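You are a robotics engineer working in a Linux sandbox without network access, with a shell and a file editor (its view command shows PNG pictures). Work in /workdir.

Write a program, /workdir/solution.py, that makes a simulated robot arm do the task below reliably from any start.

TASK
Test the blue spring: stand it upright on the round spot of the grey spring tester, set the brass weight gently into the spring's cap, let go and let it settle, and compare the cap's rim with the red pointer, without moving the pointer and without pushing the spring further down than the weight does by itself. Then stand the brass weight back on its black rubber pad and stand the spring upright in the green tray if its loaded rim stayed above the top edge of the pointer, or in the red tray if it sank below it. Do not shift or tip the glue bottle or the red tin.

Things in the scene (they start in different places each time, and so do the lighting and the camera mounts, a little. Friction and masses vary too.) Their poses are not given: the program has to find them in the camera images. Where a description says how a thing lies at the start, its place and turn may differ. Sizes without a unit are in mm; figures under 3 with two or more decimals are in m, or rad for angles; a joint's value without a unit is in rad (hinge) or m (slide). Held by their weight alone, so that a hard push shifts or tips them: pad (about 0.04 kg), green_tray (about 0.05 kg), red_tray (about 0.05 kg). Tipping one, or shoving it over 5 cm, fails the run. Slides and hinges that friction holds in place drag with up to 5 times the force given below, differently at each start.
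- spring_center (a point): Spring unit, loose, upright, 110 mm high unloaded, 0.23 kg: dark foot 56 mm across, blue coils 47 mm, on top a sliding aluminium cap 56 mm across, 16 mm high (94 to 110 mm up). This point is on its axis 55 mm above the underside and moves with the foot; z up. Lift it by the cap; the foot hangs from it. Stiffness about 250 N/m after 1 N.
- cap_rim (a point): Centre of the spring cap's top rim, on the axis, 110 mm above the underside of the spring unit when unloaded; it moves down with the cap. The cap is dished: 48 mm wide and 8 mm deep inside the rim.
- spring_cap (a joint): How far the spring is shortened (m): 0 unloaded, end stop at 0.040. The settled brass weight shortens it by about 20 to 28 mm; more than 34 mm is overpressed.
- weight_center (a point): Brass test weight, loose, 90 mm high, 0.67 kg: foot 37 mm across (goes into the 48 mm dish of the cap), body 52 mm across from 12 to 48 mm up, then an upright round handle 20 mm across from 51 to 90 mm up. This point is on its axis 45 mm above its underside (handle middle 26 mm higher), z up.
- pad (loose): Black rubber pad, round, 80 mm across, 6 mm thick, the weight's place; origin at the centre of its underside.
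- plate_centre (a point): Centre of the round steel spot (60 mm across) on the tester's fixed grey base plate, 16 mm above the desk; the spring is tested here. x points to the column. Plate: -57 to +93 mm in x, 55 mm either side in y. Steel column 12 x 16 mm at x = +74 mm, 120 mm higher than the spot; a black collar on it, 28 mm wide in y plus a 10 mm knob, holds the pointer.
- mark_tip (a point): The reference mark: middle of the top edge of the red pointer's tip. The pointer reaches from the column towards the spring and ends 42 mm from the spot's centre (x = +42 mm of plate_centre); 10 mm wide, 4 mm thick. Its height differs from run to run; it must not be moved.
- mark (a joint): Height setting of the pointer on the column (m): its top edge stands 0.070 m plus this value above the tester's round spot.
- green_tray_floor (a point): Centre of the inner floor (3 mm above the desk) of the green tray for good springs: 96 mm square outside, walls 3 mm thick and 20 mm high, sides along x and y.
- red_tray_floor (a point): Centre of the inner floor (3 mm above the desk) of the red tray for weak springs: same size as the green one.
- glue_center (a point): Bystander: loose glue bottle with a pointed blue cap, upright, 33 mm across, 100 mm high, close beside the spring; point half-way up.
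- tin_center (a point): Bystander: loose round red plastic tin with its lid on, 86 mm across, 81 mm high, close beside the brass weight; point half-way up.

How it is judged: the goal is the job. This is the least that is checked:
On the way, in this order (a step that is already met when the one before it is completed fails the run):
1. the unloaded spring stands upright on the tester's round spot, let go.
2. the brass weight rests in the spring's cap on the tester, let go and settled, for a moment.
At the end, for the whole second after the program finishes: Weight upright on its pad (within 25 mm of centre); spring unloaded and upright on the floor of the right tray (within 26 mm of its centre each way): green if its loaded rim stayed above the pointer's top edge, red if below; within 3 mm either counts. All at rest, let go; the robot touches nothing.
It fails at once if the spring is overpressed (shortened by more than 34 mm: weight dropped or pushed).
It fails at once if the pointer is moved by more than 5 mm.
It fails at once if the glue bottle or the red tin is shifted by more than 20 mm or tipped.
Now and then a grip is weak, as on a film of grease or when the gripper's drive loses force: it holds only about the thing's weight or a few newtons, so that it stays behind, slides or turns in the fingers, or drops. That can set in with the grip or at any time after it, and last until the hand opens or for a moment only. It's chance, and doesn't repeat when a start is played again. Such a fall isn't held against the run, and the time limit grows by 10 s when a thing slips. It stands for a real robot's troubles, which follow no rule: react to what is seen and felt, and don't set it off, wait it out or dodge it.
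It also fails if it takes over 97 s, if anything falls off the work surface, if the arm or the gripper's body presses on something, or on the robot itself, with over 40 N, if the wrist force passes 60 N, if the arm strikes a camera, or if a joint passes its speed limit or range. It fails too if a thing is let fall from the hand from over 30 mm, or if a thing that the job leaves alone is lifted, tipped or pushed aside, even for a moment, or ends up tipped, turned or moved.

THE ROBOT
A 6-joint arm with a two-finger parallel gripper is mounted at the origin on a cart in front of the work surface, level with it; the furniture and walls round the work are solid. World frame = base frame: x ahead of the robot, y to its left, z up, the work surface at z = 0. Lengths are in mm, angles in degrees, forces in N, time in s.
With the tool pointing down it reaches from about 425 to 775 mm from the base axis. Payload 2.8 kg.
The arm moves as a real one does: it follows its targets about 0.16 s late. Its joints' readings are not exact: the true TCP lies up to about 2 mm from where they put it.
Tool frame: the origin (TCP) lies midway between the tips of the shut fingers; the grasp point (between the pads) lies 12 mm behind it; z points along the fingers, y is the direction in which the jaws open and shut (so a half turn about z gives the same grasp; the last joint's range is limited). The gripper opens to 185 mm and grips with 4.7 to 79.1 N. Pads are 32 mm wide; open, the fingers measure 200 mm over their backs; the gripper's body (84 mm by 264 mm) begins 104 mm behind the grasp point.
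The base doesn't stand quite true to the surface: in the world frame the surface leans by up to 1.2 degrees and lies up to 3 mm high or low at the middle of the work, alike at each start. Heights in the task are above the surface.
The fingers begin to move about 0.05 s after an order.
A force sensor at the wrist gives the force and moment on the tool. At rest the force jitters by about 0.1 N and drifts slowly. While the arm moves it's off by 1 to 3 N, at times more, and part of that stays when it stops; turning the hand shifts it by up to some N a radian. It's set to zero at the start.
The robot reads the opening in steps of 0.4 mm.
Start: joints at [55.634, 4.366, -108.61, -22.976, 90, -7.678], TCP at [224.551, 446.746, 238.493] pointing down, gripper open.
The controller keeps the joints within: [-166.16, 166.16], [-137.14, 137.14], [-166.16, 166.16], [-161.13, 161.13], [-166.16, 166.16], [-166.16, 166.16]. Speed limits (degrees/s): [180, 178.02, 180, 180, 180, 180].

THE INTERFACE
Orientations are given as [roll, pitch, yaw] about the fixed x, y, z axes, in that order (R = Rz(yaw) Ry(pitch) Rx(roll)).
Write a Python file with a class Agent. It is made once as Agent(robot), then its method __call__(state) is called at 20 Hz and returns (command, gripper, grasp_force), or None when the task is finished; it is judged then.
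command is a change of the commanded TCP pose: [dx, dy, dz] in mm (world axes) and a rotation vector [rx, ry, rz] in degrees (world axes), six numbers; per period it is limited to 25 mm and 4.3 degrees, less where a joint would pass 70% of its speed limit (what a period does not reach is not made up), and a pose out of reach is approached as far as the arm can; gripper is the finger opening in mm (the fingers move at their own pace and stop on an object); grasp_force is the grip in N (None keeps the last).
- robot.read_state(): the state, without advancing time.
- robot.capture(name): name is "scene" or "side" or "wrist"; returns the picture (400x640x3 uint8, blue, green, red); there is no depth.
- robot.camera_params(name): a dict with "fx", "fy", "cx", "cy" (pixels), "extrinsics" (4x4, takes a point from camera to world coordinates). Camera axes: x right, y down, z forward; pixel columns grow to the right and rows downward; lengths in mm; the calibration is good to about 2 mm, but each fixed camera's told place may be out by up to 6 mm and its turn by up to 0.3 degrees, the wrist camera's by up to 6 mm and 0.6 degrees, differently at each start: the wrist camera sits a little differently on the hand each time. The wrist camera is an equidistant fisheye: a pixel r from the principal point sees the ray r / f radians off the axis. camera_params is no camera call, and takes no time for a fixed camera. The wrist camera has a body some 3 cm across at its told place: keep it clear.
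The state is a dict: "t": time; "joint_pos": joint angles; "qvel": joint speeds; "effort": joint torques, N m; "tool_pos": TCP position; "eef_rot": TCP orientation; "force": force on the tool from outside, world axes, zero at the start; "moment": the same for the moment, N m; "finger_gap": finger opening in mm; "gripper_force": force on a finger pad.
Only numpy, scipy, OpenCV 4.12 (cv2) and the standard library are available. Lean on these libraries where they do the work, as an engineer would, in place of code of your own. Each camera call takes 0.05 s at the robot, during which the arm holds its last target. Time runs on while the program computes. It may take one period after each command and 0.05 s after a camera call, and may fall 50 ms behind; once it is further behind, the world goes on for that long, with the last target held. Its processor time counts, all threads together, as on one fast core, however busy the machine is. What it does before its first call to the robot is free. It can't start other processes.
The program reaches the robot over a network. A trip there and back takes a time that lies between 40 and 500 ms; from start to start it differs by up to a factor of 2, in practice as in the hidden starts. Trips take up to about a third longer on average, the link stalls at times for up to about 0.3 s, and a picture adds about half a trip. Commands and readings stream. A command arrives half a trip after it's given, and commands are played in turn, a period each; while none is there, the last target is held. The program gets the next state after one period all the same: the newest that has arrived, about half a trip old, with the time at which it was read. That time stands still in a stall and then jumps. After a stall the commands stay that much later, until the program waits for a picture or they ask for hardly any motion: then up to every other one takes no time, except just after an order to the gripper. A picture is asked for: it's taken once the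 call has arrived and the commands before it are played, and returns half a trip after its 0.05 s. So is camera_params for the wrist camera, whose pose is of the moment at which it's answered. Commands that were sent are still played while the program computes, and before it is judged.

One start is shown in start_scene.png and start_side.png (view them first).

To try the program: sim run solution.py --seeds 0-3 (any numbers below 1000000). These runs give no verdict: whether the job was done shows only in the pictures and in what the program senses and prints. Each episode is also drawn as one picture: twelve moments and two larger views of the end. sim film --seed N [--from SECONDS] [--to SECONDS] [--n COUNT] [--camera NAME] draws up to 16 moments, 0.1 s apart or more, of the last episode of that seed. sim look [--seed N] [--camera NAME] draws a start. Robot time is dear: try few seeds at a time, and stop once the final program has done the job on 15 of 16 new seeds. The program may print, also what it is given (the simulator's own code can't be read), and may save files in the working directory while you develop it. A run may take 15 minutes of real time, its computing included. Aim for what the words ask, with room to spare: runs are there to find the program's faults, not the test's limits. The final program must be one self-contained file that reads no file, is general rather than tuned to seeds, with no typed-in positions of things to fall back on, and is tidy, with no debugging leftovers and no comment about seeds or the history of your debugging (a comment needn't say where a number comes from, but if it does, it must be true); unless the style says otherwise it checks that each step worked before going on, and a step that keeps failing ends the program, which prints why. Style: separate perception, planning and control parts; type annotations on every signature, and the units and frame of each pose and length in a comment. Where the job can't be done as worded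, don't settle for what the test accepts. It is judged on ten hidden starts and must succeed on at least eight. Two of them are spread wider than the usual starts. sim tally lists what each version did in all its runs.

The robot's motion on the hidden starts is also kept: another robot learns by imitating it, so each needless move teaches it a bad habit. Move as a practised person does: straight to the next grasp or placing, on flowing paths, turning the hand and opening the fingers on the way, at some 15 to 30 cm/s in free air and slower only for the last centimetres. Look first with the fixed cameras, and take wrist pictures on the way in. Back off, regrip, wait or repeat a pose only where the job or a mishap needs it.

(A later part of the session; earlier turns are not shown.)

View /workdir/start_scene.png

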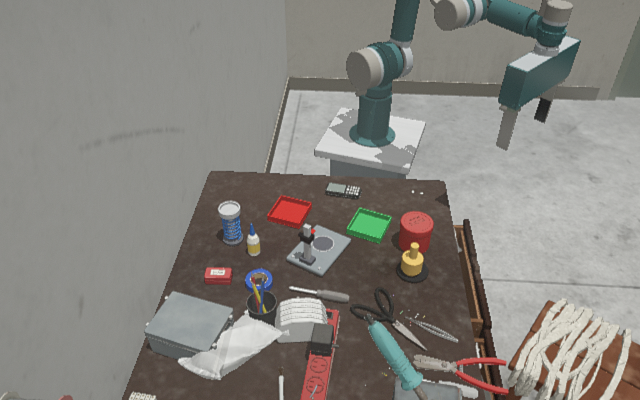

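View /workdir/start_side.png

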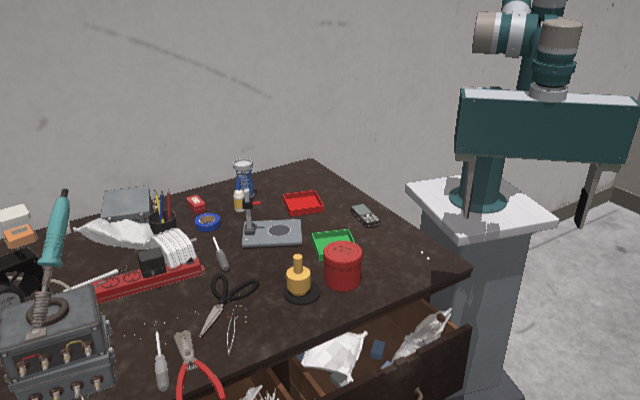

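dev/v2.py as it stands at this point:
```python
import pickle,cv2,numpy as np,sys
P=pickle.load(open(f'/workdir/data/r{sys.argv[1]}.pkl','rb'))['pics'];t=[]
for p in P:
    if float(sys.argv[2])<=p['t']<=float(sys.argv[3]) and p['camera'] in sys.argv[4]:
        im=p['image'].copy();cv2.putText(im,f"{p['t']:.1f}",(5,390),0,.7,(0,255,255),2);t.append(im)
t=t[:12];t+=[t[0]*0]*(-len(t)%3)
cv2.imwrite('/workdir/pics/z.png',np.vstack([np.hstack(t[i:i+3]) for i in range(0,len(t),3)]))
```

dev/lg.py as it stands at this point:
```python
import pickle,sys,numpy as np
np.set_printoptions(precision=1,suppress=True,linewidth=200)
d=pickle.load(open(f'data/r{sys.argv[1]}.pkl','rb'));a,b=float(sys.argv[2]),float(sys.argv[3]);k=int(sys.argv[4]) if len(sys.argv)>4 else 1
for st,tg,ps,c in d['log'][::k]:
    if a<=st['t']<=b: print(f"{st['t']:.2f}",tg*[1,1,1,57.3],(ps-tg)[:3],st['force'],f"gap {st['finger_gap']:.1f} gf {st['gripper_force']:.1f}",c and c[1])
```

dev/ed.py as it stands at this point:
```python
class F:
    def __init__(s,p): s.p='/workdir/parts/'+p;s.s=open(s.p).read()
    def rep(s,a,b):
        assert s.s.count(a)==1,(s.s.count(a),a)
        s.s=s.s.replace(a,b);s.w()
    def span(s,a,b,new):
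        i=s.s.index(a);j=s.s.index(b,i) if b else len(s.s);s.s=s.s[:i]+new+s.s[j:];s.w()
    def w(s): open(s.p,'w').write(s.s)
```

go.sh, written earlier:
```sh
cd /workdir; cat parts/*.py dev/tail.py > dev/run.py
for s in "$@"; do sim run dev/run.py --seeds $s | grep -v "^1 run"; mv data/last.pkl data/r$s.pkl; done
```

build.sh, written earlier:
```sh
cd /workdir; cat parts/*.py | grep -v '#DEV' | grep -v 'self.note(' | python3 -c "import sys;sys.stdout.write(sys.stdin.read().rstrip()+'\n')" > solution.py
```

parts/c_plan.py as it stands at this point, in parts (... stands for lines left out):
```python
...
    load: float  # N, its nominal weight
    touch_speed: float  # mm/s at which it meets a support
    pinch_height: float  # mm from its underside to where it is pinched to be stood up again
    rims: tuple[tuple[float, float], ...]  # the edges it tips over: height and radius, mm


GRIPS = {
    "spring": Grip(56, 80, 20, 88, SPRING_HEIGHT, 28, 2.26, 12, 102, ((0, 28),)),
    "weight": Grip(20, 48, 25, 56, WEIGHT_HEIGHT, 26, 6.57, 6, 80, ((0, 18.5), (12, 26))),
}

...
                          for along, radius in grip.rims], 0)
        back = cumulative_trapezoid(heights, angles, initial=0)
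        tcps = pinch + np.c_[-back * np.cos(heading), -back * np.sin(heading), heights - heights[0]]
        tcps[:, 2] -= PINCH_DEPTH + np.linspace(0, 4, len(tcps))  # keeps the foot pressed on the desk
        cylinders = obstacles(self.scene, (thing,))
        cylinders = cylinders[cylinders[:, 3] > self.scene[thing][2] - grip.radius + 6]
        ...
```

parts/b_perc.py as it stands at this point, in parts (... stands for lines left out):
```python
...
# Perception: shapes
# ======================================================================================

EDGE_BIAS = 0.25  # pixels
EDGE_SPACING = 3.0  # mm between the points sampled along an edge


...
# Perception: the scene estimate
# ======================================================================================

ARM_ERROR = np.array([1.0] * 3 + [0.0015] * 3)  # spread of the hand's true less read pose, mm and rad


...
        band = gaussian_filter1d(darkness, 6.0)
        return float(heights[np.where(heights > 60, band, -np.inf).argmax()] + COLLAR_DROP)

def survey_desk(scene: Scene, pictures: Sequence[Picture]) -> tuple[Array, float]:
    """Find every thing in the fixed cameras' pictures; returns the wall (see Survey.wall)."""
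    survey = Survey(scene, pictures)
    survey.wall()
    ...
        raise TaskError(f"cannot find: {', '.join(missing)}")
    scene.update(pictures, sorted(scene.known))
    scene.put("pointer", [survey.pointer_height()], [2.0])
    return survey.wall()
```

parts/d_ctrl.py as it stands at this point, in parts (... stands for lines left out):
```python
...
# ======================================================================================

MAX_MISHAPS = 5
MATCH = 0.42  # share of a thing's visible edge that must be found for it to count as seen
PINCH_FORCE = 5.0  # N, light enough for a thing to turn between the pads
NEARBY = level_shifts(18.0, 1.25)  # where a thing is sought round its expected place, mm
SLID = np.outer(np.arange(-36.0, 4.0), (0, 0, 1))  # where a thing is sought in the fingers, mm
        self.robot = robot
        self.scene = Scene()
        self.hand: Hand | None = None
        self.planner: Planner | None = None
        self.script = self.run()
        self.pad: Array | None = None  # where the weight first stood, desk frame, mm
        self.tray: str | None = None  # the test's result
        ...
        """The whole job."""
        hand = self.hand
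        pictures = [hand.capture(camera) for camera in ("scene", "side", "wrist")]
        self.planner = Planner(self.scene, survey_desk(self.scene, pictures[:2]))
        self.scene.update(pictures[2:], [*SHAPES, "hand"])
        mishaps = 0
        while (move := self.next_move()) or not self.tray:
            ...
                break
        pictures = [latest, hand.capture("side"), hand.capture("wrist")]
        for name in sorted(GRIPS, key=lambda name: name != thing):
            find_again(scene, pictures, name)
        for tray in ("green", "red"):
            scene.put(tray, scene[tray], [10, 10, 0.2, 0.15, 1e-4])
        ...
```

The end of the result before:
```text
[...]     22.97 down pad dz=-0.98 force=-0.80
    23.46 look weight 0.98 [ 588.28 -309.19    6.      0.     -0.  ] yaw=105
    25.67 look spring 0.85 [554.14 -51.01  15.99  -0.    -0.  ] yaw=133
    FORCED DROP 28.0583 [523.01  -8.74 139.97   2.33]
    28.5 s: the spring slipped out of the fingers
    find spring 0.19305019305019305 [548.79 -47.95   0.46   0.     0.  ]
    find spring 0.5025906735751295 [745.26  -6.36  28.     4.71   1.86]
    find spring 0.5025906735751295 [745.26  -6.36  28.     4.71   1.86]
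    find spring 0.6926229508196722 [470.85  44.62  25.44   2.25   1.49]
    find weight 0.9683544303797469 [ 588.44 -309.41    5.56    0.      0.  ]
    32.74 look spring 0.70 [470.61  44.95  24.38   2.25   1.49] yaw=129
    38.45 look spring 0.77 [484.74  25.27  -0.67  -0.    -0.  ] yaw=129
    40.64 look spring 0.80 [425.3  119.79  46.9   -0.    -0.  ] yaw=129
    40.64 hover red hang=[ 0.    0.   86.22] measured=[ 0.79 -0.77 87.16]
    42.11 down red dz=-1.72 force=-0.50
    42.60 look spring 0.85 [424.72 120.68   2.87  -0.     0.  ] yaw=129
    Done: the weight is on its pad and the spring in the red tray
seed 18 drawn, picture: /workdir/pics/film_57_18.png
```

```bash
cd /workdir; python3 dev/v2.py 12 27 39 wrist,side; python3 dev/lg.py 12 28.8 33 3
```

View /workdir/pics/z.png

```text
28.81 [569.   85.7  34.   47.8] [ 0.  -0.3 16.2] [-0.4  0.   0.7] gap 35.9 gf 0.0 36
28.96 [569.   85.7  25.1  47.8] [ 0.  -0.3 16.1] [-0.3  0.1  0.2] gap 35.9 gf 0.0 36
29.11 [569.   85.7  19.1  47.8] [ 0.  -0.3 13.1] [-0.2  0.1  0.2] gap 35.9 gf 0.0 36
29.26 [569.   85.7  18.   47.8] [-0.2 -0.3  5.7] [ 0.5  0.2 -0.1] gap 35.9 gf 0.0 36
29.41 [569.   85.7  18.   47.8] [-0.3 -0.3  0.9] [-0.3  0.2  0.3] gap 35.9 gf 0.0 0.0
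29.56 [569.   85.7  18.   47.8] [ 0.1 -0.3  0.5] [-0.5  0.4  0.1] gap 27.0 gf 0.0 0.0
29.71 [568.8  85.2  19.3  47.8] [ 0.3  0.3 -0.8] [-0.6  0.4 -0.1] gap 19.9 gf 5.0 0.0
29.86 [569.   85.4  23.1  47.8] [ 0.1  0.  -4.6] [-0.3  0.6 -0.1] gap 19.9 gf 5.0 0.0
30.01 [573.3  89.8  25.6  47.8] [-4.4 -4.3 -7. ] [ 1.2  0.7 -1.5] gap 19.9 gf 5.0 0.0
30.16 [574.1  90.3  30.8  47.8] [ -7.6  -4.1 -11.2] [-1.5 -0.6 -3.4] gap 19.9 gf 5.0 0.0
30.31 [570.   85.8  38.8  47.8] [  1.    3.8 -14.8] [-0.1  0.3 -3.8] gap 19.9 gf 5.0 0.0
30.46 [564.9  80.2  46.   47.8] [  7.7  10.  -14. ] [-1.9 -0.  -3.2] gap 19.9 gf 5.0 0.0
30.61 [559.5  74.2  52.7  47.8] [ 11.9  12.8 -10.2] [-0.4  0.7 -1.4] gap 19.9 gf 5.0 0.0
30.76 [553.7  67.9  58.7  47.8] [11.4 12.5 -9.8] [ 0.8  1.2 -0.3] gap 19.9 gf 5.0 0.0
30.91 [547.5  61.   63.6  47.8] [10.9 12.3 -9.3] [ 0.4  0.6 -2.1] gap 19.9 gf 5.0 0.0
31.06 [540.9  53.7  67.2  47.8] [11.6 12.7 -7.3] [-0.1  0.3  0.2] gap 19.9 gf 5.0 0.0
31.21 [534.1  46.2  69.5  47.8] [12.2 13.3 -5. ] [0.9 1.9 0.8] gap 19.9 gf 5.0 0.0
31.36 [527.1  38.5  70.5  47.8] [11.8 13.6 -3.2] [0.9 0.9 2.3] gap 19.9 gf 5.0 0.0
31.51 [520.   30.7  70.1  47.8] [11.5 13.8 -1.3] [0.3 1.1 1.6] gap 19.9 gf 5.0 0.0
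31.66 [513.9  23.9  68.8  47.8] [11.7 13.   1.6] [1.6 1.4 5.2] gap 19.9 gf 5.0 0.0
31.81 [511.4  21.3  68.   47.8] [7.6 8.  2.1] [1.6 0.7 6.2] gap 19.9 gf 5.0 0.0
31.96 [511.3  21.1  68.   47.8] [2.6 2.5 1.2] [1.3 2.7 7.6] gap 19.9 gf 5.0 0.0
32.11 [511.3  21.1  68.   47.8] [0.9 0.6 0.8] [1.6 3.4 8.3] gap 19.9 gf 5.0 48
32.26 [511.3  21.1  68.   47.8] [-0.4  0.   0. ] [-0.4  0.2 -0.5] gap 28.8 gf 0.0 48
32.41 [511.3  21.1  68.   47.8] [-0.6 -0.1 -0.2] [-0.3  0.2  0.1] gap 46.5 gf 0.0 48
32.56 [511.3  21.1  68.   47.8] [-0.6 -0.2 -0.2] [-0.1  0.4  0. ] gap 47.9 gf 0.0 48
32.71 [511.3  21.1  68.   47.8] [-0.6 -0.3 -0.2] [-0.1  0.1 -0.1] gap 47.9 gf 0.0 48
32.86 [511.3  21.1  68.   47.8] [-0.6 -0.3 -0.2] [-0.1  0.  -0. ] gap 47.9 gf 0.0 48
```

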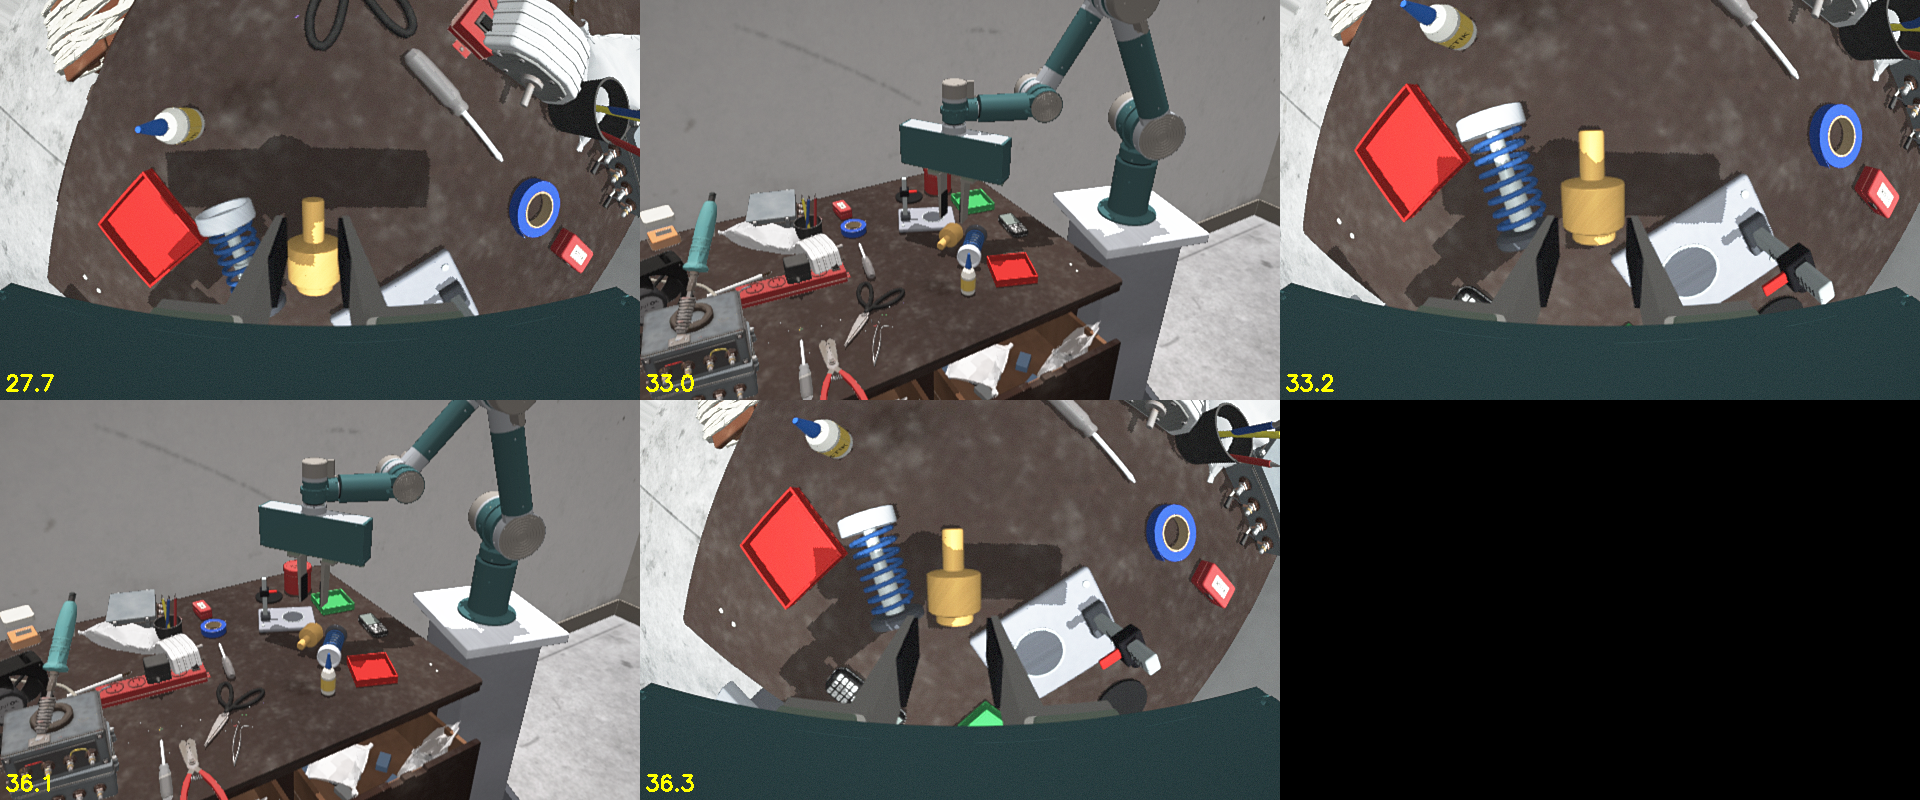

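```bash
cd /workdir/dev; python3 - <<'E'
from ed import F
f=F('c_plan.py')
f.rep("    rims: tuple","    press: float  # mm by which its foot is pressed on the desk meanwhile\n    rims: tuple")
f.rep("102, ((0, 28),))","102, 4, ((0, 28),))");f.rep("80, ((0, 18.5)","80, -1, ((0, 18.5)")
f.rep("np.linspace(0, 4, len(tcps))  # keeps the foot pressed on the desk","np.linspace(0, grip.press, len(tcps))")
f=F('b_perc.py')
f.rep('''def find_again(scene: Scene, pictures: Sequence[Picture], name: str) -> None:
    """Find a thing standing, lying or leaning; the first two pictures are the fixed cameras'."""
    survey = Survey(scene, pictures[:2])
    survey.wall()
    survey.rule_out("glue", "brass")
''','''def find_again(first: Survey, pictures: Sequence[Picture], name: str) -> None:
    """Find a thing standing, lying or leaning; the first two pictures are the fixed cameras'.

    What had the thing's colour in the `first` survey, and was not the thing, is ignored.
    """
    scene, colour = first.scene, LYING[name][0][0]
    survey = Survey(scene, pictures[:2])
    survey.region = first.region.copy()
    for masks, before in zip(survey.masks, first.masks):
        masks[colour] *= cv2.dilate(before[colour], np.ones((3, 3))) < 0.5
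''')
f.rep("best_match < 0.55","best_match < MATCH")
f.rep("def survey_desk(scene: Scene, pictures: Sequence[Picture]) -> tuple[Array, float]:\n    \"\"\"Find every thing in the fixed cameras' pictures; returns the wall (see Survey.wall).\"\"\"","def survey_desk(scene: Scene, pictures: Sequence[Picture]) -> Survey:\n    \"\"\"Find every thing in the fixed cameras' pictures and enter it in the scene estimate.\"\"\"")
f.rep("    return survey.wall()",'    survey.rule_out("spring", "blue")\n    return survey')
f.rep("EDGE_BIAS = 0.25  # pixels\n","")
f.rep("ARM_ERROR = np.array","MATCH = 0.42  # share of a thing's visible edge that must be found for it to count as seen\nEDGE_BIAS = 0.25  # pixels by which a whole outline may be off\nARM_ERROR = np.array")
f=F('d_ctrl.py')
f.rep("MATCH = 0.42  # share of a thing's visible edge that must be found for it to count as seen\n","")
f.rep("        self.planner = Planner(self.scene, survey_desk(self.scene, pictures[:2]))\n","        self.survey = survey_desk(self.scene, pictures[:2])\n        self.planner = Planner(self.scene, self.survey.wall())\n")
f.rep("        self.planner: Planner | None = None\n","        self.survey: Survey | None = None\n        self.planner: Planner | None = None\n")
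f.rep("find_again(scene, pictures, name)","find_again(self.survey, pictures, name)")
E
bash build.sh; cat ../solution.py
```

```bash
cd /workdir/dev; for a in "12 3 28 5" "19 2 30 2"; do set -- $a; echo "[$2,$3,$4,1]" > drop.json; bash go.sh $1 | grep -vE "desk|printed|hover|down"; done; rm drop.json
```

```text
"""Spring test: load the spring on the tester, compare its rim with the pointer, sort it.

Units are mm, s and N; angles are in rad unless a name or comment says degrees.
Frames:
  world  the robot's base frame.
  desk   the world frame leaned and raised so that z = 0 is the work surface.
  tool   origin at the TCP, z along the fingers, y along the jaws.
  thing  origin at the centre of a thing's underside, z up.
A "pose" is [x, y, z, yaw] in the desk frame; the hand's pose is that of the TCP, with the
fingers pointing straight at the desk. A "transform" is a 4x4 matrix with its shift in mm.
"""
from __future__ import annotations

import copy
from collections import deque
from collections.abc import Generator, Iterable, Iterator, Sequence
from dataclasses import dataclass, replace
from functools import cached_property
from typing import Any

import cv2
import numpy as np
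from scipy.integrate import cumulative_trapezoid
from scipy.linalg import block_diag
from scipy.ndimage import gaussian_filter1d
from scipy.spatial import ConvexHull
from scipy.spatial.transform import Rotation

Array = np.ndarray
State = dict[str, Any]
Order = tuple[list[float], float, float]  # TCP step (world, mm and degrees), opening (mm), grip (N)

cv2.setNumThreads(1)


class TaskError(Exception):
    """A step failed and cannot be made good."""


def transform(shift: Sequence[float], rotvec: Sequence[float] = (0.0, 0.0, 0.0)) -> Array:
    """Transform from a shift (mm) and a rotation vector (rad)."""
    matrix = np.eye(4)
    matrix[:3, :3] = cv2.Rodrigues(np.array(rotvec, float))[0]
    matrix[:3, 3] = shift
    return matrix


def apply(matrix: Array, points: Array) -> Array:
    """Points (..., 3, mm) carried through a transform."""
    return points @ matrix[:3, :3].T + matrix[:3, 3]


def level_shifts(radius: float, spacing: float) -> Array:
    """Shifts (n, 3; mm) on a square grid in the xy plane, up to a radius."""
    ticks = spacing * np.arange(-(radius // spacing), radius // spacing + 1)
    return np.array([[x, y, 0.0] for x in ticks for y in ticks if np.hypot(x, y) <= radius])


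def tool_transform(state: State) -> Array:
    """Tool-to-world transform as the joints read it."""
    turn = Rotation.from_euler("xyz", state["eef_rot"], degrees=True)
    return transform(state["tool_pos"], turn.as_rotvec())


# ======================================================================================
# Perception: shapes
# ======================================================================================

EDGE_SPACING = 3.0  # mm between the points sampled along an edge


@dataclass(frozen=True, eq=False)
class Prism:
    """An upright convex part of a thing (thing frame, mm)."""

    corners: Array  # (n, 2), anticlockwise
    bottom: float
    top: float
    tint: str = ""  # colour channel that is higher on the part than round it
    edges: str = ""  # edges to fit: outline along the t(op), s(ides), b(ottom); F: whole top face

    @cached_property
    def faces(self) -> tuple[Array, Array]:
        """Outward normals and offsets (mm) of the side faces, the top and the bottom."""
        along = np.roll(self.corners, -1, 0) - self.corners
        side = np.c_[along[:, 1], -along[:, 0]] / np.linalg.norm(along, axis=1)[:, None]
        normals = np.r_[np.c_[side, np.zeros(len(side))], [[0, 0, 1], [0, 0, -1]]]
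        return normals, np.r_[(side * self.corners).sum(1), self.top, -self.bottom]

    @cached_property
    def edge_points(self) -> tuple[Array, Array, Array]:
        """Points on the edges to fit (mm), their directions, and the two faces meeting there."""
        n = len(self.corners)
        low, high = (np.c_[self.corners, np.full(n, z)] for z in (self.bottom, self.top))
        rows = []
        for i in range(n):
            j = (i + 1) % n
            for kinds, a, b, other in (("tF", high[i], high[j], n), ("b", low[i], low[j], n + 1),
                                       ("s", low[j], high[j], j)):
                if set(kinds) & set(self.edges):
                    length = np.linalg.norm(b - a)
                    count = max(1, round(length / EDGE_SPACING))
                    rows += [[*(a + (b - a) * (k + 0.5) / count), *((b - a) / length), i, other]
                             for k in range(count)]
        table = np.array(rows).reshape(-1, 8)
        return table[:, :3], table[:, 3:6], table[:, 6:].astype(int)

    def outline(self, eye: Array) -> tuple[Array, Array, Array]:
        """Edge points (mm) seen from `eye` (thing frame), their directions and outward normals."""
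        points, directions, pairs = self.edge_points
        normals, offsets = self.faces
        front = (normals @ eye > offsets)[pairs]
        seen = front[:, 0] != front[:, 1]
        on_top = (pairs[:, 1] == len(self.corners)) & ("F" in self.edges)
        outward = normals[pairs].sum(1)
        outward[on_top] = normals[pairs[on_top, 0]]
        seen |= on_top
        return points[seen], directions[seen], outward[seen]

    def hides(self, points: Array, eye: Array, margin: float) -> Array:
        """Which points the part, grown by `margin` mm, hides from `eye` (thing frame, mm)."""
        normals, offsets = self.faces
        room = offsets + margin - points @ normals.T
        rate = (eye - points) @ normals.T
        share = room / np.where(np.abs(rate) < 1e-9, 1e-9, rate)
        enter = np.where(rate < 0, share, 0.0).max(1)
        return enter < np.where(rate >= 0, share, 1.0).min(1)


def cylinder(radius: float, bottom: float, top: float, tint: str = "", edges: str = "") -> Prism:
    """Upright cylinder on a thing's axis (mm)."""
    count = 36 if edges and radius > 15 else 16
    angles = np.arange(count) * 2 * np.pi / count
    return Prism(radius * np.c_[np.cos(angles), np.sin(angles)], bottom, top, tint, edges)


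def box(x: tuple[float, float], y: tuple[float, float], z: tuple[float, float],
        tint: str = "", edges: str = "") -> Prism:
    """Box from its extents (mm)."""
    corners = np.array([[x[0], y[0]], [x[1], y[0]], [x[1], y[1]], [x[0], y[1]]], float)
    return Prism(corners, z[0], z[1], tint, edges)


# Heights in mm above the desk or a thing's underside.
SPOT_HEIGHT = 16.0
PAD_HEIGHT = 6.0
TRAY_FLOOR = 3.0
SPRING_HEIGHT = 110.0
DISH_DEPTH = 8.0
WEIGHT_HEIGHT = 90.0

# Thing frames, mm. The tester's origin is under its spot; the pointer's is above the spot, level
# with its top edge. The spring's origin sinks with its cap.
SHAPES: dict[str, tuple[Prism, ...]] = {
    "spring": (cylinder(27.7, 94, SPRING_HEIGHT, "bright", "ts"),
               cylinder(27.6, 94, SPRING_HEIGHT, "not blue", "b"),
               cylinder(24, 102, SPRING_HEIGHT, "dark", "t"),
               cylinder(23.5, 36, 93, "blue", "s"), cylinder(24, 0, 36)),
    "weight": (cylinder(25.65, 12, 48, "brass", "tsb"), cylinder(9.9, 51, WEIGHT_HEIGHT, "brass", "ts")),
    "tin": (cylinder(42, 62, 80, "red", "ts"), cylinder(40.3, 1, 62, "red", "sb")),
    "glue": (cylinder(16.2, 9.5, 40, "brass", "sb"), cylinder(16.5, 40, 62),
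             cylinder(4.5, 70, 100, "blue", "s")),
    "green": (box((-48, 48), (-48, 48), (0, 20), "green", "tsb"),),
    "red": (box((-48, 48), (-48, 48), (0, 20), "red", "tsb"),),
    "tester": (box((-56.2, 92.3), (-54.4, 54.4), (0, 14.5), "bright", "F"),
               cylinder(27.3, 15, SPOT_HEIGHT, "dark", "F"),
               box((68, 80), (-8, 8), (SPOT_HEIGHT, 136), "bright", "F"),
               box((61, 87), (-17, 17), (SPOT_HEIGHT, 26))),
    "pointer": (box((42, 62), (-5, 5), (-4, 0), "red", "tsb"), box((62.5, 85.5), (-13.5, 13.5), (-10, 6.6), "dark", "tsb"),
                box((69, 79), (-24, -14), (-7, 3))),
}


def hand_shape(gap: float) -> tuple[Prism, ...]:
    """The gripper as the wrist camera sees it (tool frame, mm) at an opening in mm."""
    parts = [box((-42, 42), (-132, 132), (-260, -155))]
    for side in (-1, 1):
        inner, pad, back, rail = side * (gap / 2 + np.array([0.25, 2.65, 11.0, 60.0]))
        parts += [box((-15.8, 15.8), sorted((inner, pad)), (-67.5, -2.1), "dark", "tsb"),
                  box((-16, 16), sorted((pad + side, back)), (-155, 0)),
                  box((-20, 20), sorted((pad, rail)), (-155, -116))]
    return tuple(parts)


# ======================================================================================
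# Perception: pictures
# ======================================================================================

def tint_of(colour: Array, tint: str) -> Array:
    """A colour channel of BGR values (..., 3) that changes little with the lighting."""
    blue, green, red = (colour[..., i] for i in range(3))
    if tint == "red":
        return (red - np.maximum(green, blue)) / (red + 10)
    if tint == "green":
        return (green - np.maximum(red, blue)) / (green + 10)
    if tint in ("blue", "not blue"):
        return (blue - red) / (np.maximum(blue, red) + 10) * (1 if tint == "blue" else -1)
    if tint == "brass":
        return (np.minimum(red, green) - blue) / (green + 10)
    if tint == "dark":
        return -0.5 * np.log(blue + green + red + 30)
    return 0.5 * np.log(blue + green + 20)


@dataclass
class Picture:
    """A picture with what the robot told about it."""

    camera: str
    image: Array  # BGR, float32
    lens: dict[str, Any]  # fx, fy, cx, cy in pixels
    mount: Array  # told camera-to-world transform; camera-to-tool for the wrist camera
    tool: Array  # tool-to-world transform as read
    gap: float  # finger opening, mm

    def pixels(self, points: Array) -> Array:
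        """Pixel coordinates of points in the camera frame (..., 3, mm)."""
        if self.camera == "wrist":
            off_axis = np.hypot(points[..., :1], points[..., 1:2]) + 1e-9
            flat = points[..., :2] * np.arctan2(off_axis, points[..., 2:]) / off_axis
        else:
            flat = points[..., :2] / points[..., 2:]
        return flat * (self.lens["fx"], self.lens["fy"]) + (self.lens["cx"], self.lens["cy"])


@dataclass
class EdgeSet:
    """The visible model edge points of one thing in one picture."""

    picture: Picture
    thing: str
    points: Array  # (n, 3), thing frame, mm
    normals: Array  # (n, 2), outward, in the picture
    tints: Array  # (n,) channel names


def sample(picture: Picture, pixels: Array, tints: Array) -> tuple[Array, Array]:
    """Colours at an (m, n, 2) array of pixels, and the channel of each that `tints` names."""
    colours = cv2.remap(picture.image, pixels.astype(np.float32), None, cv2.INTER_LINEAR,
                        borderMode=cv2.BORDER_REPLICATE)
    channel = np.zeros(colours.shape[:2], np.float32)
    for tint in np.unique(tints):
        chosen = np.broadcast_to(tints == tint, channel.shape)
        channel[chosen] = tint_of(colours[chosen], tint)
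    return colours, channel


def find_edges(edges: EdgeSet, pixels: Array, reach: Array) -> tuple[Array, Array]:
    """Distance (pixels) along each normal to the picture's edge, and the trust in it (0 to 1)."""
    step = 0.5
    half = int(min(2.5 * reach.max() + 3, 30) / step)
    offsets = np.arange(-half, half + 1) * step
    where = pixels[:, None] + offsets[:, None] * edges.normals[:, None]
    colours, channel = sample(edges.picture, where, edges.tints[:, None])
    offsets = offsets[2:-2]
    drop = channel[:, :-4] - channel[:, 4:]
    best = (drop * np.exp(-0.5 * (offsets / reach[:, None]) ** 2)).argmax(1)
    rows = np.arange(len(best))[:, None]
    near = np.clip(best[:, None] + np.arange(-3, 4), 0, len(offsets) - 1)
    slope = ((colours[rows, near + 1] - colours[rows, near + 3]) ** 2).sum(2) + 1e-6
    slope *= (drop[rows, near] > 0) + 1e-6
    distance = (slope * offsets[near]).sum(1) / slope.sum(1)
    return distance, np.clip((drop[rows, near].max(1) - 0.03) / 0.12, 0, 1)


# ======================================================================================
# Perception: the scene estimate
# ======================================================================================

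MATCH = 0.42  # share of a thing's visible edge that must be found for it to count as seen
EDGE_BIAS = 0.25  # pixels by which a whole outline may be off
ARM_ERROR = np.array([1.0] * 3 + [0.0015] * 3)  # spread of the hand's true less read pose, mm and rad


class Scene:
    """Joint estimate (an iterated Kalman filter) of the things, the desk and the cameras' errors.

    Its blocks: per thing, its pose and the tilt (rad) of its z axis towards its yaw; "pointer",
    the height of its top edge above the desk (mm); "desk", its lean about x and y (rad) and its
    height (mm); "arm", the shift (mm) and turn (rad) from the hand's read to its true pose, in
    world axes; per camera, the shift (mm) and turn (rad) from its told pose, in its own frame.
    """

    def __init__(self) -> None:
        fixed, wrist = [4.5] * 3 + [0.004] * 3, [3.5] * 3 + [0.006] * 3
        spreads = {"desk": [0.012, 0.012, 2.0], "arm": ARM_ERROR, "scene": fixed, "side": fixed,
                   "wrist": wrist, **{name: [1.0] * 5 for name in SHAPES}, "pointer": [1.0]}
        ends = np.cumsum([len(spread) for spread in spreads.values()])
        self.blocks = {name: np.arange(end - len(spread), end)
                       for (name, spread), end in zip(spreads.items(), ends)}
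        self.mean = np.zeros(ends[-1])
        self.covariance = np.diag(np.concatenate(list(spreads.values())) ** 2)
        self.known: set[str] = set()
        self.last_tcp: Array | None = None  # world, mm, at the last wrist picture

    def __getitem__(self, name: str) -> Array:
        return self.mean[self.blocks[name]]

    def spread(self, name: str) -> Array:
        """Standard deviations of a block, in its units."""
        return np.sqrt(np.diag(self.covariance)[self.blocks[name]])

    def put(self, name: str, value: Sequence[float], spread: Sequence[float]) -> None:
        """Start a thing's block afresh."""
        block = self.blocks[name]
        self.mean[block] = value
        self.covariance[block] = self.covariance[:, block] = 0.0
        self.covariance[block, block] = np.square(spread)
        self.known.add(name)

    def stand(self, name: str, place: Sequence[float], level: float, vertical: float) -> None:
        """Start a round thing afresh, upright at a place (desk frame, mm) with these spreads (mm)."""
        self.put(name, [*place, 0, 0], [level, level, vertical, 1e-3, 1e-3])

    def leans(self, name: str) -> bool:
        """Whether a thing is not upright."""
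        return bool(abs(self[name][4]) > 0.08)

    def lies(self, name: str) -> bool:
        """Whether a thing is on its side."""
        return bool(abs(self[name][4]) > 0.7)

    def on_axis(self, name: str, height: float) -> Array:
        """The point (desk frame, mm) on a thing's axis so many mm from its underside."""
        return apply(self.thing_to_desk(name), np.array([0.0, 0.0, height]))

    def thing_to_desk(self, thing: str, mean: Array | None = None) -> Array:
        """Transform from a thing's frame to the desk frame."""
< truncated lines 329-1027 >
...n empty

    def open(self, opening: float) -> Script:
        """Let go, and wait until the fingers are open by so many mm."""
        self.held, self.opening = None, opening
        began = self.state["t"]
        while self.state["finger_gap"] < opening - 1.5:
            if self.state["t"] - began > 2.5:
                raise TaskError("the fingers do not open")
            yield from self.step()

    def descent(self, goal: Array, speed: float, remaining: float) -> Script:
        """One period of a braking descent over `goal` with `remaining` mm to go; returns mm/s."""
        speed = min(speed + 20.0, 80.0, self.held.touch_speed + 3.5 * max(remaining, 0.0))
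        pose = self.target
        pose += (0.3, 0.3, 0, 0.3) * (goal - pose)
        pose[2] -= speed * PERIOD
        yield from self.step(pose)
        return speed

    def set_down(self, goal: Array) -> Script:
        """Lower the held thing until a firm support, expected at the pose `goal`, takes its weight."""
        hanging, load, speed = self.lift_force(3), self.held.load, 0.0
        began = self.state["t"]
        while True:
            relief = self.lift_force(2) - hanging
            if relief > (0.6 * load if self.pose[2] < goal[2] + 3 else load + 2.5):
                break
            if self.pose[2] < goal[2] - 8 or self.state["t"] - began > 6:
                break
            if self.target[2] < goal[2] + 1 and self.target[2] < self.pose[2] - 0.33 * self.held.touch_speed:
                yield from self.step()
            else:
                speed = yield from self.descent(goal, speed, self.target[2] - goal[2])
        yield from self.stop_sinking()

    def load_spring(self, touch: Array, empty: float) -> Script:
        """Lower the weight from the pose `touch` on until the spring carries nearly all of it.

        `empty` is the upward force (N) that was read with nothing in the hand.
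        """
        speed, began = 0.0, self.state["t"]
        while self.state["t"] - began < 6:
            recent = list(self.states)[-5:]
            balance = np.mean([self.pose_of(tool_transform(state))[2]
                               - (empty - state["force"][2]) / SPRING_RATE for state in recent])
            if self.pose[2] > touch[2] - 5:
                balance = min(balance, touch[2] - 18)
            remaining = self.target[2] - max(balance + 1.2, touch[2] - DEEPEST_SAG)
            if remaining > 0.3:
                speed = yield from self.descent(touch, speed, remaining)
            elif self.pose[2] - self.target[2] < 1.0:
                return
            else:
                speed = 0.0
                yield from self.step()


# ======================================================================================
# The task
# ======================================================================================

MAX_MISHAPS = 5
PINCH_FORCE = 5.0  # N, light enough for a thing to turn between the pads
NEARBY = level_shifts(18.0, 1.25)  # where a thing is sought round its expected place, mm
SLID = np.outer(np.arange(-36.0, 4.0), (0, 0, 1))  # where a thing is sought in the fingers, mm


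@dataclass(frozen=True)
class Site:
    """Where a thing is to stand."""

    place: Array  # centre of the thing's underside, desk frame, mm
    tolerance: float  # mm, level
    hover: float  # mm above the place from which the thing is lowered


class Agent:
    """Runs the spring test, always doing the first step that the scene estimate shows undone."""

    def __init__(self, robot: Any) -> None:
        self.robot = robot
        self.scene = Scene()
        self.hand: Hand | None = None
        self.survey: Survey | None = None
        self.planner: Planner | None = None
        self.script = self.run()
        self.pad: Array | None = None  # where the weight first stood, desk frame, mm
        self.tray: str | None = None  # the test's result
        self.between_fingers: str | None = None
        self.gripped_at: Array | None = None  # TCP place (desk frame, mm), until the site is reached
        self.empty_force = 0.0  # N, upward, read just before the last grasp

    def __call__(self, state: State) -> Order | None:
        if self.hand is None:
            self.hand = Hand(self.robot, self.scene, state)
        self.hand.sense(state)
        try:
            return next(self.script, None)
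        except TaskError as error:
            print(f"Stopped: {error}")
            return None

    def run(self) -> Script:
        """The whole job."""
        hand = self.hand
        pictures = [hand.capture(camera) for camera in ("scene", "side", "wrist")]
        self.survey = survey_desk(self.scene, pictures[:2])
        self.planner = Planner(self.scene, self.survey.wall())
        self.scene.update(pictures[2:], [*SHAPES, "hand"])
        mishaps = 0
        while (move := self.next_move()) or not self.tray:
            thing = move[0] if move else "weight"
            try:
                if not move:
                    yield from self.read_test()
                elif self.scene.lies(thing):
                    yield from self.stand_up(thing)
                else:
                    yield from self.pick(*move)
                    yield from self.place(*move)
            except Mishap as mishap:
                print(f"{hand.state['t']:.1f} s: the {thing} {mishap}")
                mishaps += 1
                if mishaps > MAX_MISHAPS:
                    raise TaskError(f"too many mishaps, the last with the {thing}") from None
                yield from self.recover(thing)
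        yield from hand.rise(self.clearing_rise() + 20)
        yield from hand.settle(4.0)
        print(f"Done: the weight is on its pad and the spring in the {self.tray} tray")

    def site(self, name: str) -> Site:
        """A site by name, from the present estimate."""
        if name == "spot":
            return Site(np.r_[self.scene["tester"][:2], SPOT_HEIGHT], 6, 28)
        if name == "cap":
            return Site(np.r_[self.scene["spring"][:2], SPOT_HEIGHT + SPRING_HEIGHT - DISH_DEPTH], 9, 38)
        if name == "pad":
            return Site(self.pad, 15, 34)
        return Site(np.r_[self.scene[name][:2], TRAY_FLOOR], 19, 45)

    def stands(self, thing: str, site_name: str) -> bool:
        """Whether the estimate has a thing standing at a site (or sunk with the loaded spring)."""
        site = self.site(site_name)
        offset = self.scene[thing][:3] - site.place
        return bool(np.linalg.norm(offset[:2]) < site.tolerance and -40 < offset[2] < 5
                    and not self.scene.leans(thing))

    def next_move(self) -> tuple[str, str] | None:
        """The next thing to move and its site; None when it is time to read the test or to finish."""
        if self.tray:
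            moves = (("weight", "pad"), ("spring", self.tray))
        else:
            moves = (("spring", "spot"), ("weight", "cap"))
        return next((move for move in moves if not self.stands(*move)), None)

    def look(self, thing: str, shifts: Array, cameras: Sequence[str] = ("wrist",)) -> bool:
        """Refine the estimate with new pictures; returns whether `thing` was seen.

        It is first sought in the last picture at `shifts` (desk axes, mm) from its expected place.
        """
        pictures = [self.hand.capture(camera) for camera in cameras]
        self.scene.update(pictures, [name for name in (*SHAPES, "hand") if name != thing])
        self.scene.snap(pictures[-1], thing, shifts)
        match = self.scene.update(pictures, [thing])[thing]
        return match > MATCH

    def clearing_rise(self) -> float:
        """How far (mm) the hand must rise for the fingers to clear what stands between them."""
        if self.between_fingers is None:
            return 0.0
        top = self.scene.on_axis(self.between_fingers, GRIPS[self.between_fingers].height)[2]
        top += GRIPS[self.between_fingers].radius * self.scene.lies(self.between_fingers)
        return max(top + 15 - self.hand.target[2], 0.0)

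    def approach(self, thing: str, hover: Array, opening: float) -> Script:
        """Move the empty hand to the pose `hover`, opening to so many mm, and find a thing under it."""
        hand = self.hand
        gap = max(hand.opening, opening) if self.between_fingers else opening
        yield from hand.follow(self.planner.route(hand.target, hover, self.clearing_rise(), gap, None), opening)
        self.between_fingers = None
        yield from hand.settle(2.0)
        if not self.look(thing, NEARBY):
            raise Mishap("is not where it should be")

    def pick(self, thing: str, site_name: str) -> Script:
        """Go to a thing, look at it on the way in, and grip it."""
        hand, grip, planner, scene = self.hand, GRIPS[thing], self.planner, self.scene
        yaw = hand.target[3]
        if self.between_fingers != thing:
            wanted = [yaw]
            if scene.leans(thing):  # jaws that shut along the lean set it straight
                wanted = [yaw + (scene[thing][3] - yaw) % np.pi - np.pi / 2]
            elif thing == "spring":
                wanted.append(planner.choose_yaw(self.site(site_name).place + (0, 0, grip.tcp_height), thing, wanted))
            yaw = planner.choose_yaw(scene.on_axis(thing, grip.tcp_height), thing, wanted)
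            yield from self.approach(thing, np.r_[scene.on_axis(thing, grip.height) + (0, 0, 35), yaw], grip.opening)
            yaw = planner.choose_yaw(scene.on_axis(thing, grip.tcp_height), thing, [yaw])
        if thing == "weight" and self.pad is None:
            self.pad = np.r_[scene["weight"][:2], PAD_HEIGHT]
        self.between_fingers = thing
        goal = np.r_[scene.on_axis(thing, grip.tcp_height), yaw]
        if (np.abs(goal - hand.pose)[:3] > (2, 2, 6)).any():
            yield from hand.reach_down(goal, 100.0)
        self.gripped_at = hand.pose[:3]
        self.empty_force = yield from hand.close(grip)

    def place(self, thing: str, site_name: str) -> Script:
        """Carry the gripped thing to a site, look on the way in, set it down and let go."""
        hand, grip, scene, site = self.hand, GRIPS[thing], self.scene, self.site(site_name)
        unloads_spring = thing == "weight" and self.stands("weight", "cap")
        hang = np.array([0.0, 0.0, hand.pose[2] - scene[thing][2]])  # underside to TCP, desk axes, mm
        lowest = site.place + hang - (0, 0, DEEPEST_SAG * (site_name == "cap"))
        yaw = self.planner.choose_yaw(lowest, thing, [hand.target[3]])
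        hover = np.r_[site.place + hang + (0, 0, site.hover), yaw]
        yield from hand.follow(self.planner.route(hand.target, hover, self.clearing_rise(), grip.width, thing))
        yield from hand.settle(2.0)
        self.gripped_at = None
        if unloads_spring:
            scene.stand("spring", [*scene["spring"][:2], SPOT_HEIGHT], 2, 0.3)
        scene.stand(thing, hand.pose[:3] - hang, 3, 4)
        if self.look(thing, SLID) and np.linalg.norm(hand.pose[:3] - scene[thing][:3] - hang) > 4.5:
            print(f"{hand.state['t']:.1f} s: the {thing} has slid in the fingers")
            hang = hand.pose[:3] - scene[thing][:3]
        goal = np.r_[self.site(site_name).place + hang, yaw]
        if site_name == "cap":
            yield from hand.load_spring(goal, self.empty_force)
        else:
            yield from hand.set_down(goal)
        yield from hand.open(grip.opening)
        standing = hand.pose[:3] - hang
        if site_name == "cap":  # checked when the test is read
            scene.stand(thing, [*standing[:2], site.place[2] - USUAL_SAG], 2, 4)
            return
        scene.stand(thing, [*standing[:2], site.place[2]], 2, 0.5)
        if not (self.look(thing, level_shifts(6.0, 1.5)) and self.stands(thing, site_name)):
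            raise Mishap("does not stand where it was put")

    def read_test(self) -> Script:
        """Let the weight settle, then compare the cap's rim with the pointer."""
        scene = self.scene
        yield from self.hand.wait(0.9)
        scene.stand("spring", [*scene["spring"][:2], SPOT_HEIGHT - USUAL_SAG], 1.5, 4)
        seen = scene.update([self.hand.capture(camera) for camera in ("side", "wrist")], [*SHAPES, "hand"])
        rim = scene["spring"][2] + SPRING_HEIGHT
        rim_by_weight = scene["weight"][2] + DISH_DEPTH
        if min(seen["spring"], seen["weight"]) < MATCH or abs(rim - rim_by_weight) > 5:
            raise Mishap("is not seated in the cap")
        if seen["pointer"] < MATCH:
            raise TaskError("cannot see the pointer")
        margin = (2 * rim + rim_by_weight) / 3 - scene["pointer"][0]
        self.tray = "green" if margin > 0 else "red"
        print(f"The loaded rim stands {margin:+.1f} mm from the pointer's top edge: {self.tray} tray")

    def recover(self, thing: str) -> Script:
        """Open the hand, get clear of a lost thing and find out where everything is."""
        hand, scene = self.hand, self.scene
        stayed = self.gripped_at is not None and np.linalg.norm(hand.pose[:3] - self.gripped_at) < 75
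        hand.held, hand.opening, self.gripped_at = None, GRIPS[thing].opening, None
        yield from hand.stop_sinking()
        if (rise := self.clearing_rise()) > 0:
            yield from hand.rise(rise + 10)
        self.between_fingers = None
        if stayed:  # the next pick looks for it from above
            return
        yield from hand.settle(2.0)
        latest = hand.capture("scene")
        for _ in range(12):  # it may still be rolling
            yield from hand.wait(0.4)
            before, latest = latest, hand.capture("scene")
            if not differ(before, latest):
                break
        pictures = [latest, hand.capture("side"), hand.capture("wrist")]
        for name in sorted(GRIPS, key=lambda name: name != thing):
            find_again(self.survey, pictures, name)
        for tray in ("green", "red"):
            scene.put(tray, scene[tray], [10, 10, 0.2, 0.15, 1e-4])
        scene.update(pictures, ["green", "red"])

    def stand_up(self, thing: str) -> Script:
        """Pinch a lying thing lightly near its top and swing it up on to its foot."""
        hand, grip, scene = self.hand, GRIPS[thing], self.scene
        hover = self.planner.righting_arc(thing, hand.target[3])[0] + (0, 0, 70, 0)
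        yield from self.approach(thing, hover, grip.width + 16)
        arc = self.planner.righting_arc(thing, hand.target[3])
        self.between_fingers = thing
        yield from hand.reach_down(arc[0], 60.0)
        yield from hand.close(replace(grip, force=PINCH_FORCE))
        yield from hand.follow(timed(np.r_[[hand.target], arc[1:]], 70.0, 0.2))
        yield from hand.settle(2.0)
        yield from hand.open(grip.opening)
        yield from hand.wait(0.5)
        scene.stand(thing, [*arc[-1, :2], scene[thing][2] - grip.radius], 5, 3)
        if not self.look(thing, NEARBY, ("side", "wrist")):
            raise Mishap("did not stand up")
```

```text
seed 12: stopped at 28.48 s: the force at the wrist passed 60 N (28.48 s, 2.22 s of it while the program computed)
  peaks (forces smoothed over 0.04 s; joint_speed as a share of its limit): {'wrist_N': 60.73, 'joint_speed': 0.46}
    3.52 look spring 0.83 [618.01 232.73   0.02   0.     0.  ] yaw=63
    7.44 look spring 0.76 [541.13 -82.18  43.97   0.    -0.  ] yaw=25
    9.08 look spring 0.75 [539.26 -83.76  15.94  -0.    -0.  ] yaw=24
    10.95 look weight 1.00 [ 578.57 -234.67    6.     -0.      0.  ] yaw=62
    14.60 look weight 1.00 [537.7  -84.75 152.51  -0.     0.  ] yaw=62
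    17.73 test s=0.65 w=0.99 p=1.00 rim=100.83 by_weight=100.59 pointer=[97.47] off=[0.38 0.42]
    The loaded rim stands +3.3 mm from the pointer's top edge: green tray
    FORCED DROP 19.6167 [ 559.15 -165.7   176.37    1.08]
    20.1 s: the weight slipped out of the fingers
    find weight 0.31277533039647576 [584.07 -41.84  37.93   0.    -0.  ]
    find weight 0.935251798561151 [ 565.64 -125.33   40.36    1.33    1.55]
    find spring 0.9010152284263959 [511.72 -34.77  16.24   0.     0.  ]
    25.24 look weight 0.90 [ 566.09 -125.29   41.34    1.33    1.56] yaw=77
seed 12 drawn, picture: /workdir/pics/film_58_12.png
seed 19: ran (57.71 s, 6.95 s of it while the program computed)
  peaks (forces smoothed over 0.04 s; joint_speed as a share of its limit): {'wrist_N': 55.24, 'joint_speed': 0.44}
    3.62 look spring 0.78 [582.9  136.25  -0.     0.     0.  ] yaw=63
    6.81 look spring 0.81 [600.15  14.41  43.3   -0.     0.  ] yaw=21
    8.39 look spring 0.82 [600.13  12.74  15.84  -0.    -0.  ] yaw=21
    10.68 look weight 1.00 [ 598.79 -243.73    5.99   -0.      0.  ] yaw=70
    FORCED DROP 13.65 [ 599.03 -117.74  172.15    1.23]
    13.9 s: the weight slipped out of the fingers
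    find weight 0.1751412429378531 [ 583.57 -145.66   12.79    0.     -0.  ]
    find weight 0.8950617283950617 [ 571.93 -126.57   26.84    4.46    1.58]
    find spring 0.6657534246575343 [599.16  12.24  15.19   0.     0.  ]
    find spring 0.6657534246575343 [599.16  12.24  15.19   0.     0.  ]
    find spring 0.7103825136612022 [596.45   8.32  15.33   0.97   0.05]
    19.68 look weight 0.86 [ 571.96 -125.83   27.33    4.46    1.59] yaw=75
    20.3 s: the weight could not be reached: the fingers struck something
    find weight 0.25316455696202533 [ 571.35 -144.03   10.52   -0.     -0.  ]
    find weight 0.907103825136612 [ 571.93 -125.79   26.75    4.46    1.58]
    find spring 0.8269230769230769 [598.17  11.47  14.91   0.     0.  ]
    23.62 look weight 0.89 [ 571.97 -125.97   26.63    4.46    1.59] yaw=75
    24.2 s: the weight could not be reached: the fingers struck something
    find weight 0.21 [ 589.14 -148.34   13.27    0.     -0.  ]
    find weight 0.9021739130434783 [ 571.87 -125.88   26.7     4.46    1.58]
    find spring 0.8346153846153846 [598.17  11.48  15.06   0.     0.  ]
    27.49 look weight 0.88 [ 571.96 -126.01   26.59    4.46    1.59] yaw=75
    28.1 s: the weight could not be reached: the fingers struck something
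    find weight 0.19900497512437812 [ 588.69 -149.67   12.93    0.     -0.  ]
    find weight 0.9021739130434783 [ 571.82 -125.94   26.68    4.46    1.58]
    find spring 0.8269230769230769 [598.48  11.92  15.75   0.     0.  ]
    31.28 look weight 0.89 [ 571.92 -126.01   26.63    4.46    1.59] yaw=75
    36.59 look weight 1.00 [ 577.28 -104.54   -0.61   -0.      0.  ] yaw=75
    39.65 look weight 1.00 [597.41  11.8  155.24  -0.     0.  ] yaw=75
    43.02 test s=0.66 w=0.99 p=1.00 rim=100.68 by_weight=100.66 pointer=[96.46] off=[-0.07  0.08]
    The loaded rim stands +4.2 mm from the pointer's top edge: green tray
    46.00 look weight 1.00 [ 598.84 -242.55   40.03   -0.      0.  ] yaw=75
    48.15 look weight 1.00 [ 599.11 -243.42    5.97   -0.     -0.  ] yaw=75
    50.41 look spring 0.74 [598.97  12.38  16.01  -0.    -0.  ] yaw=21
    53.60 look spring 0.89 [476.77 -77.68  47.8   -0.     0.  ] yaw=21
    55.42 look spring 0.93 [475.73 -79.15   2.96  -0.     0.  ] yaw=21
    Done: the weight is on its pad and the spring in the green tray
seed 19 drawn, picture: /workdir/pics/film_59_19.png
```

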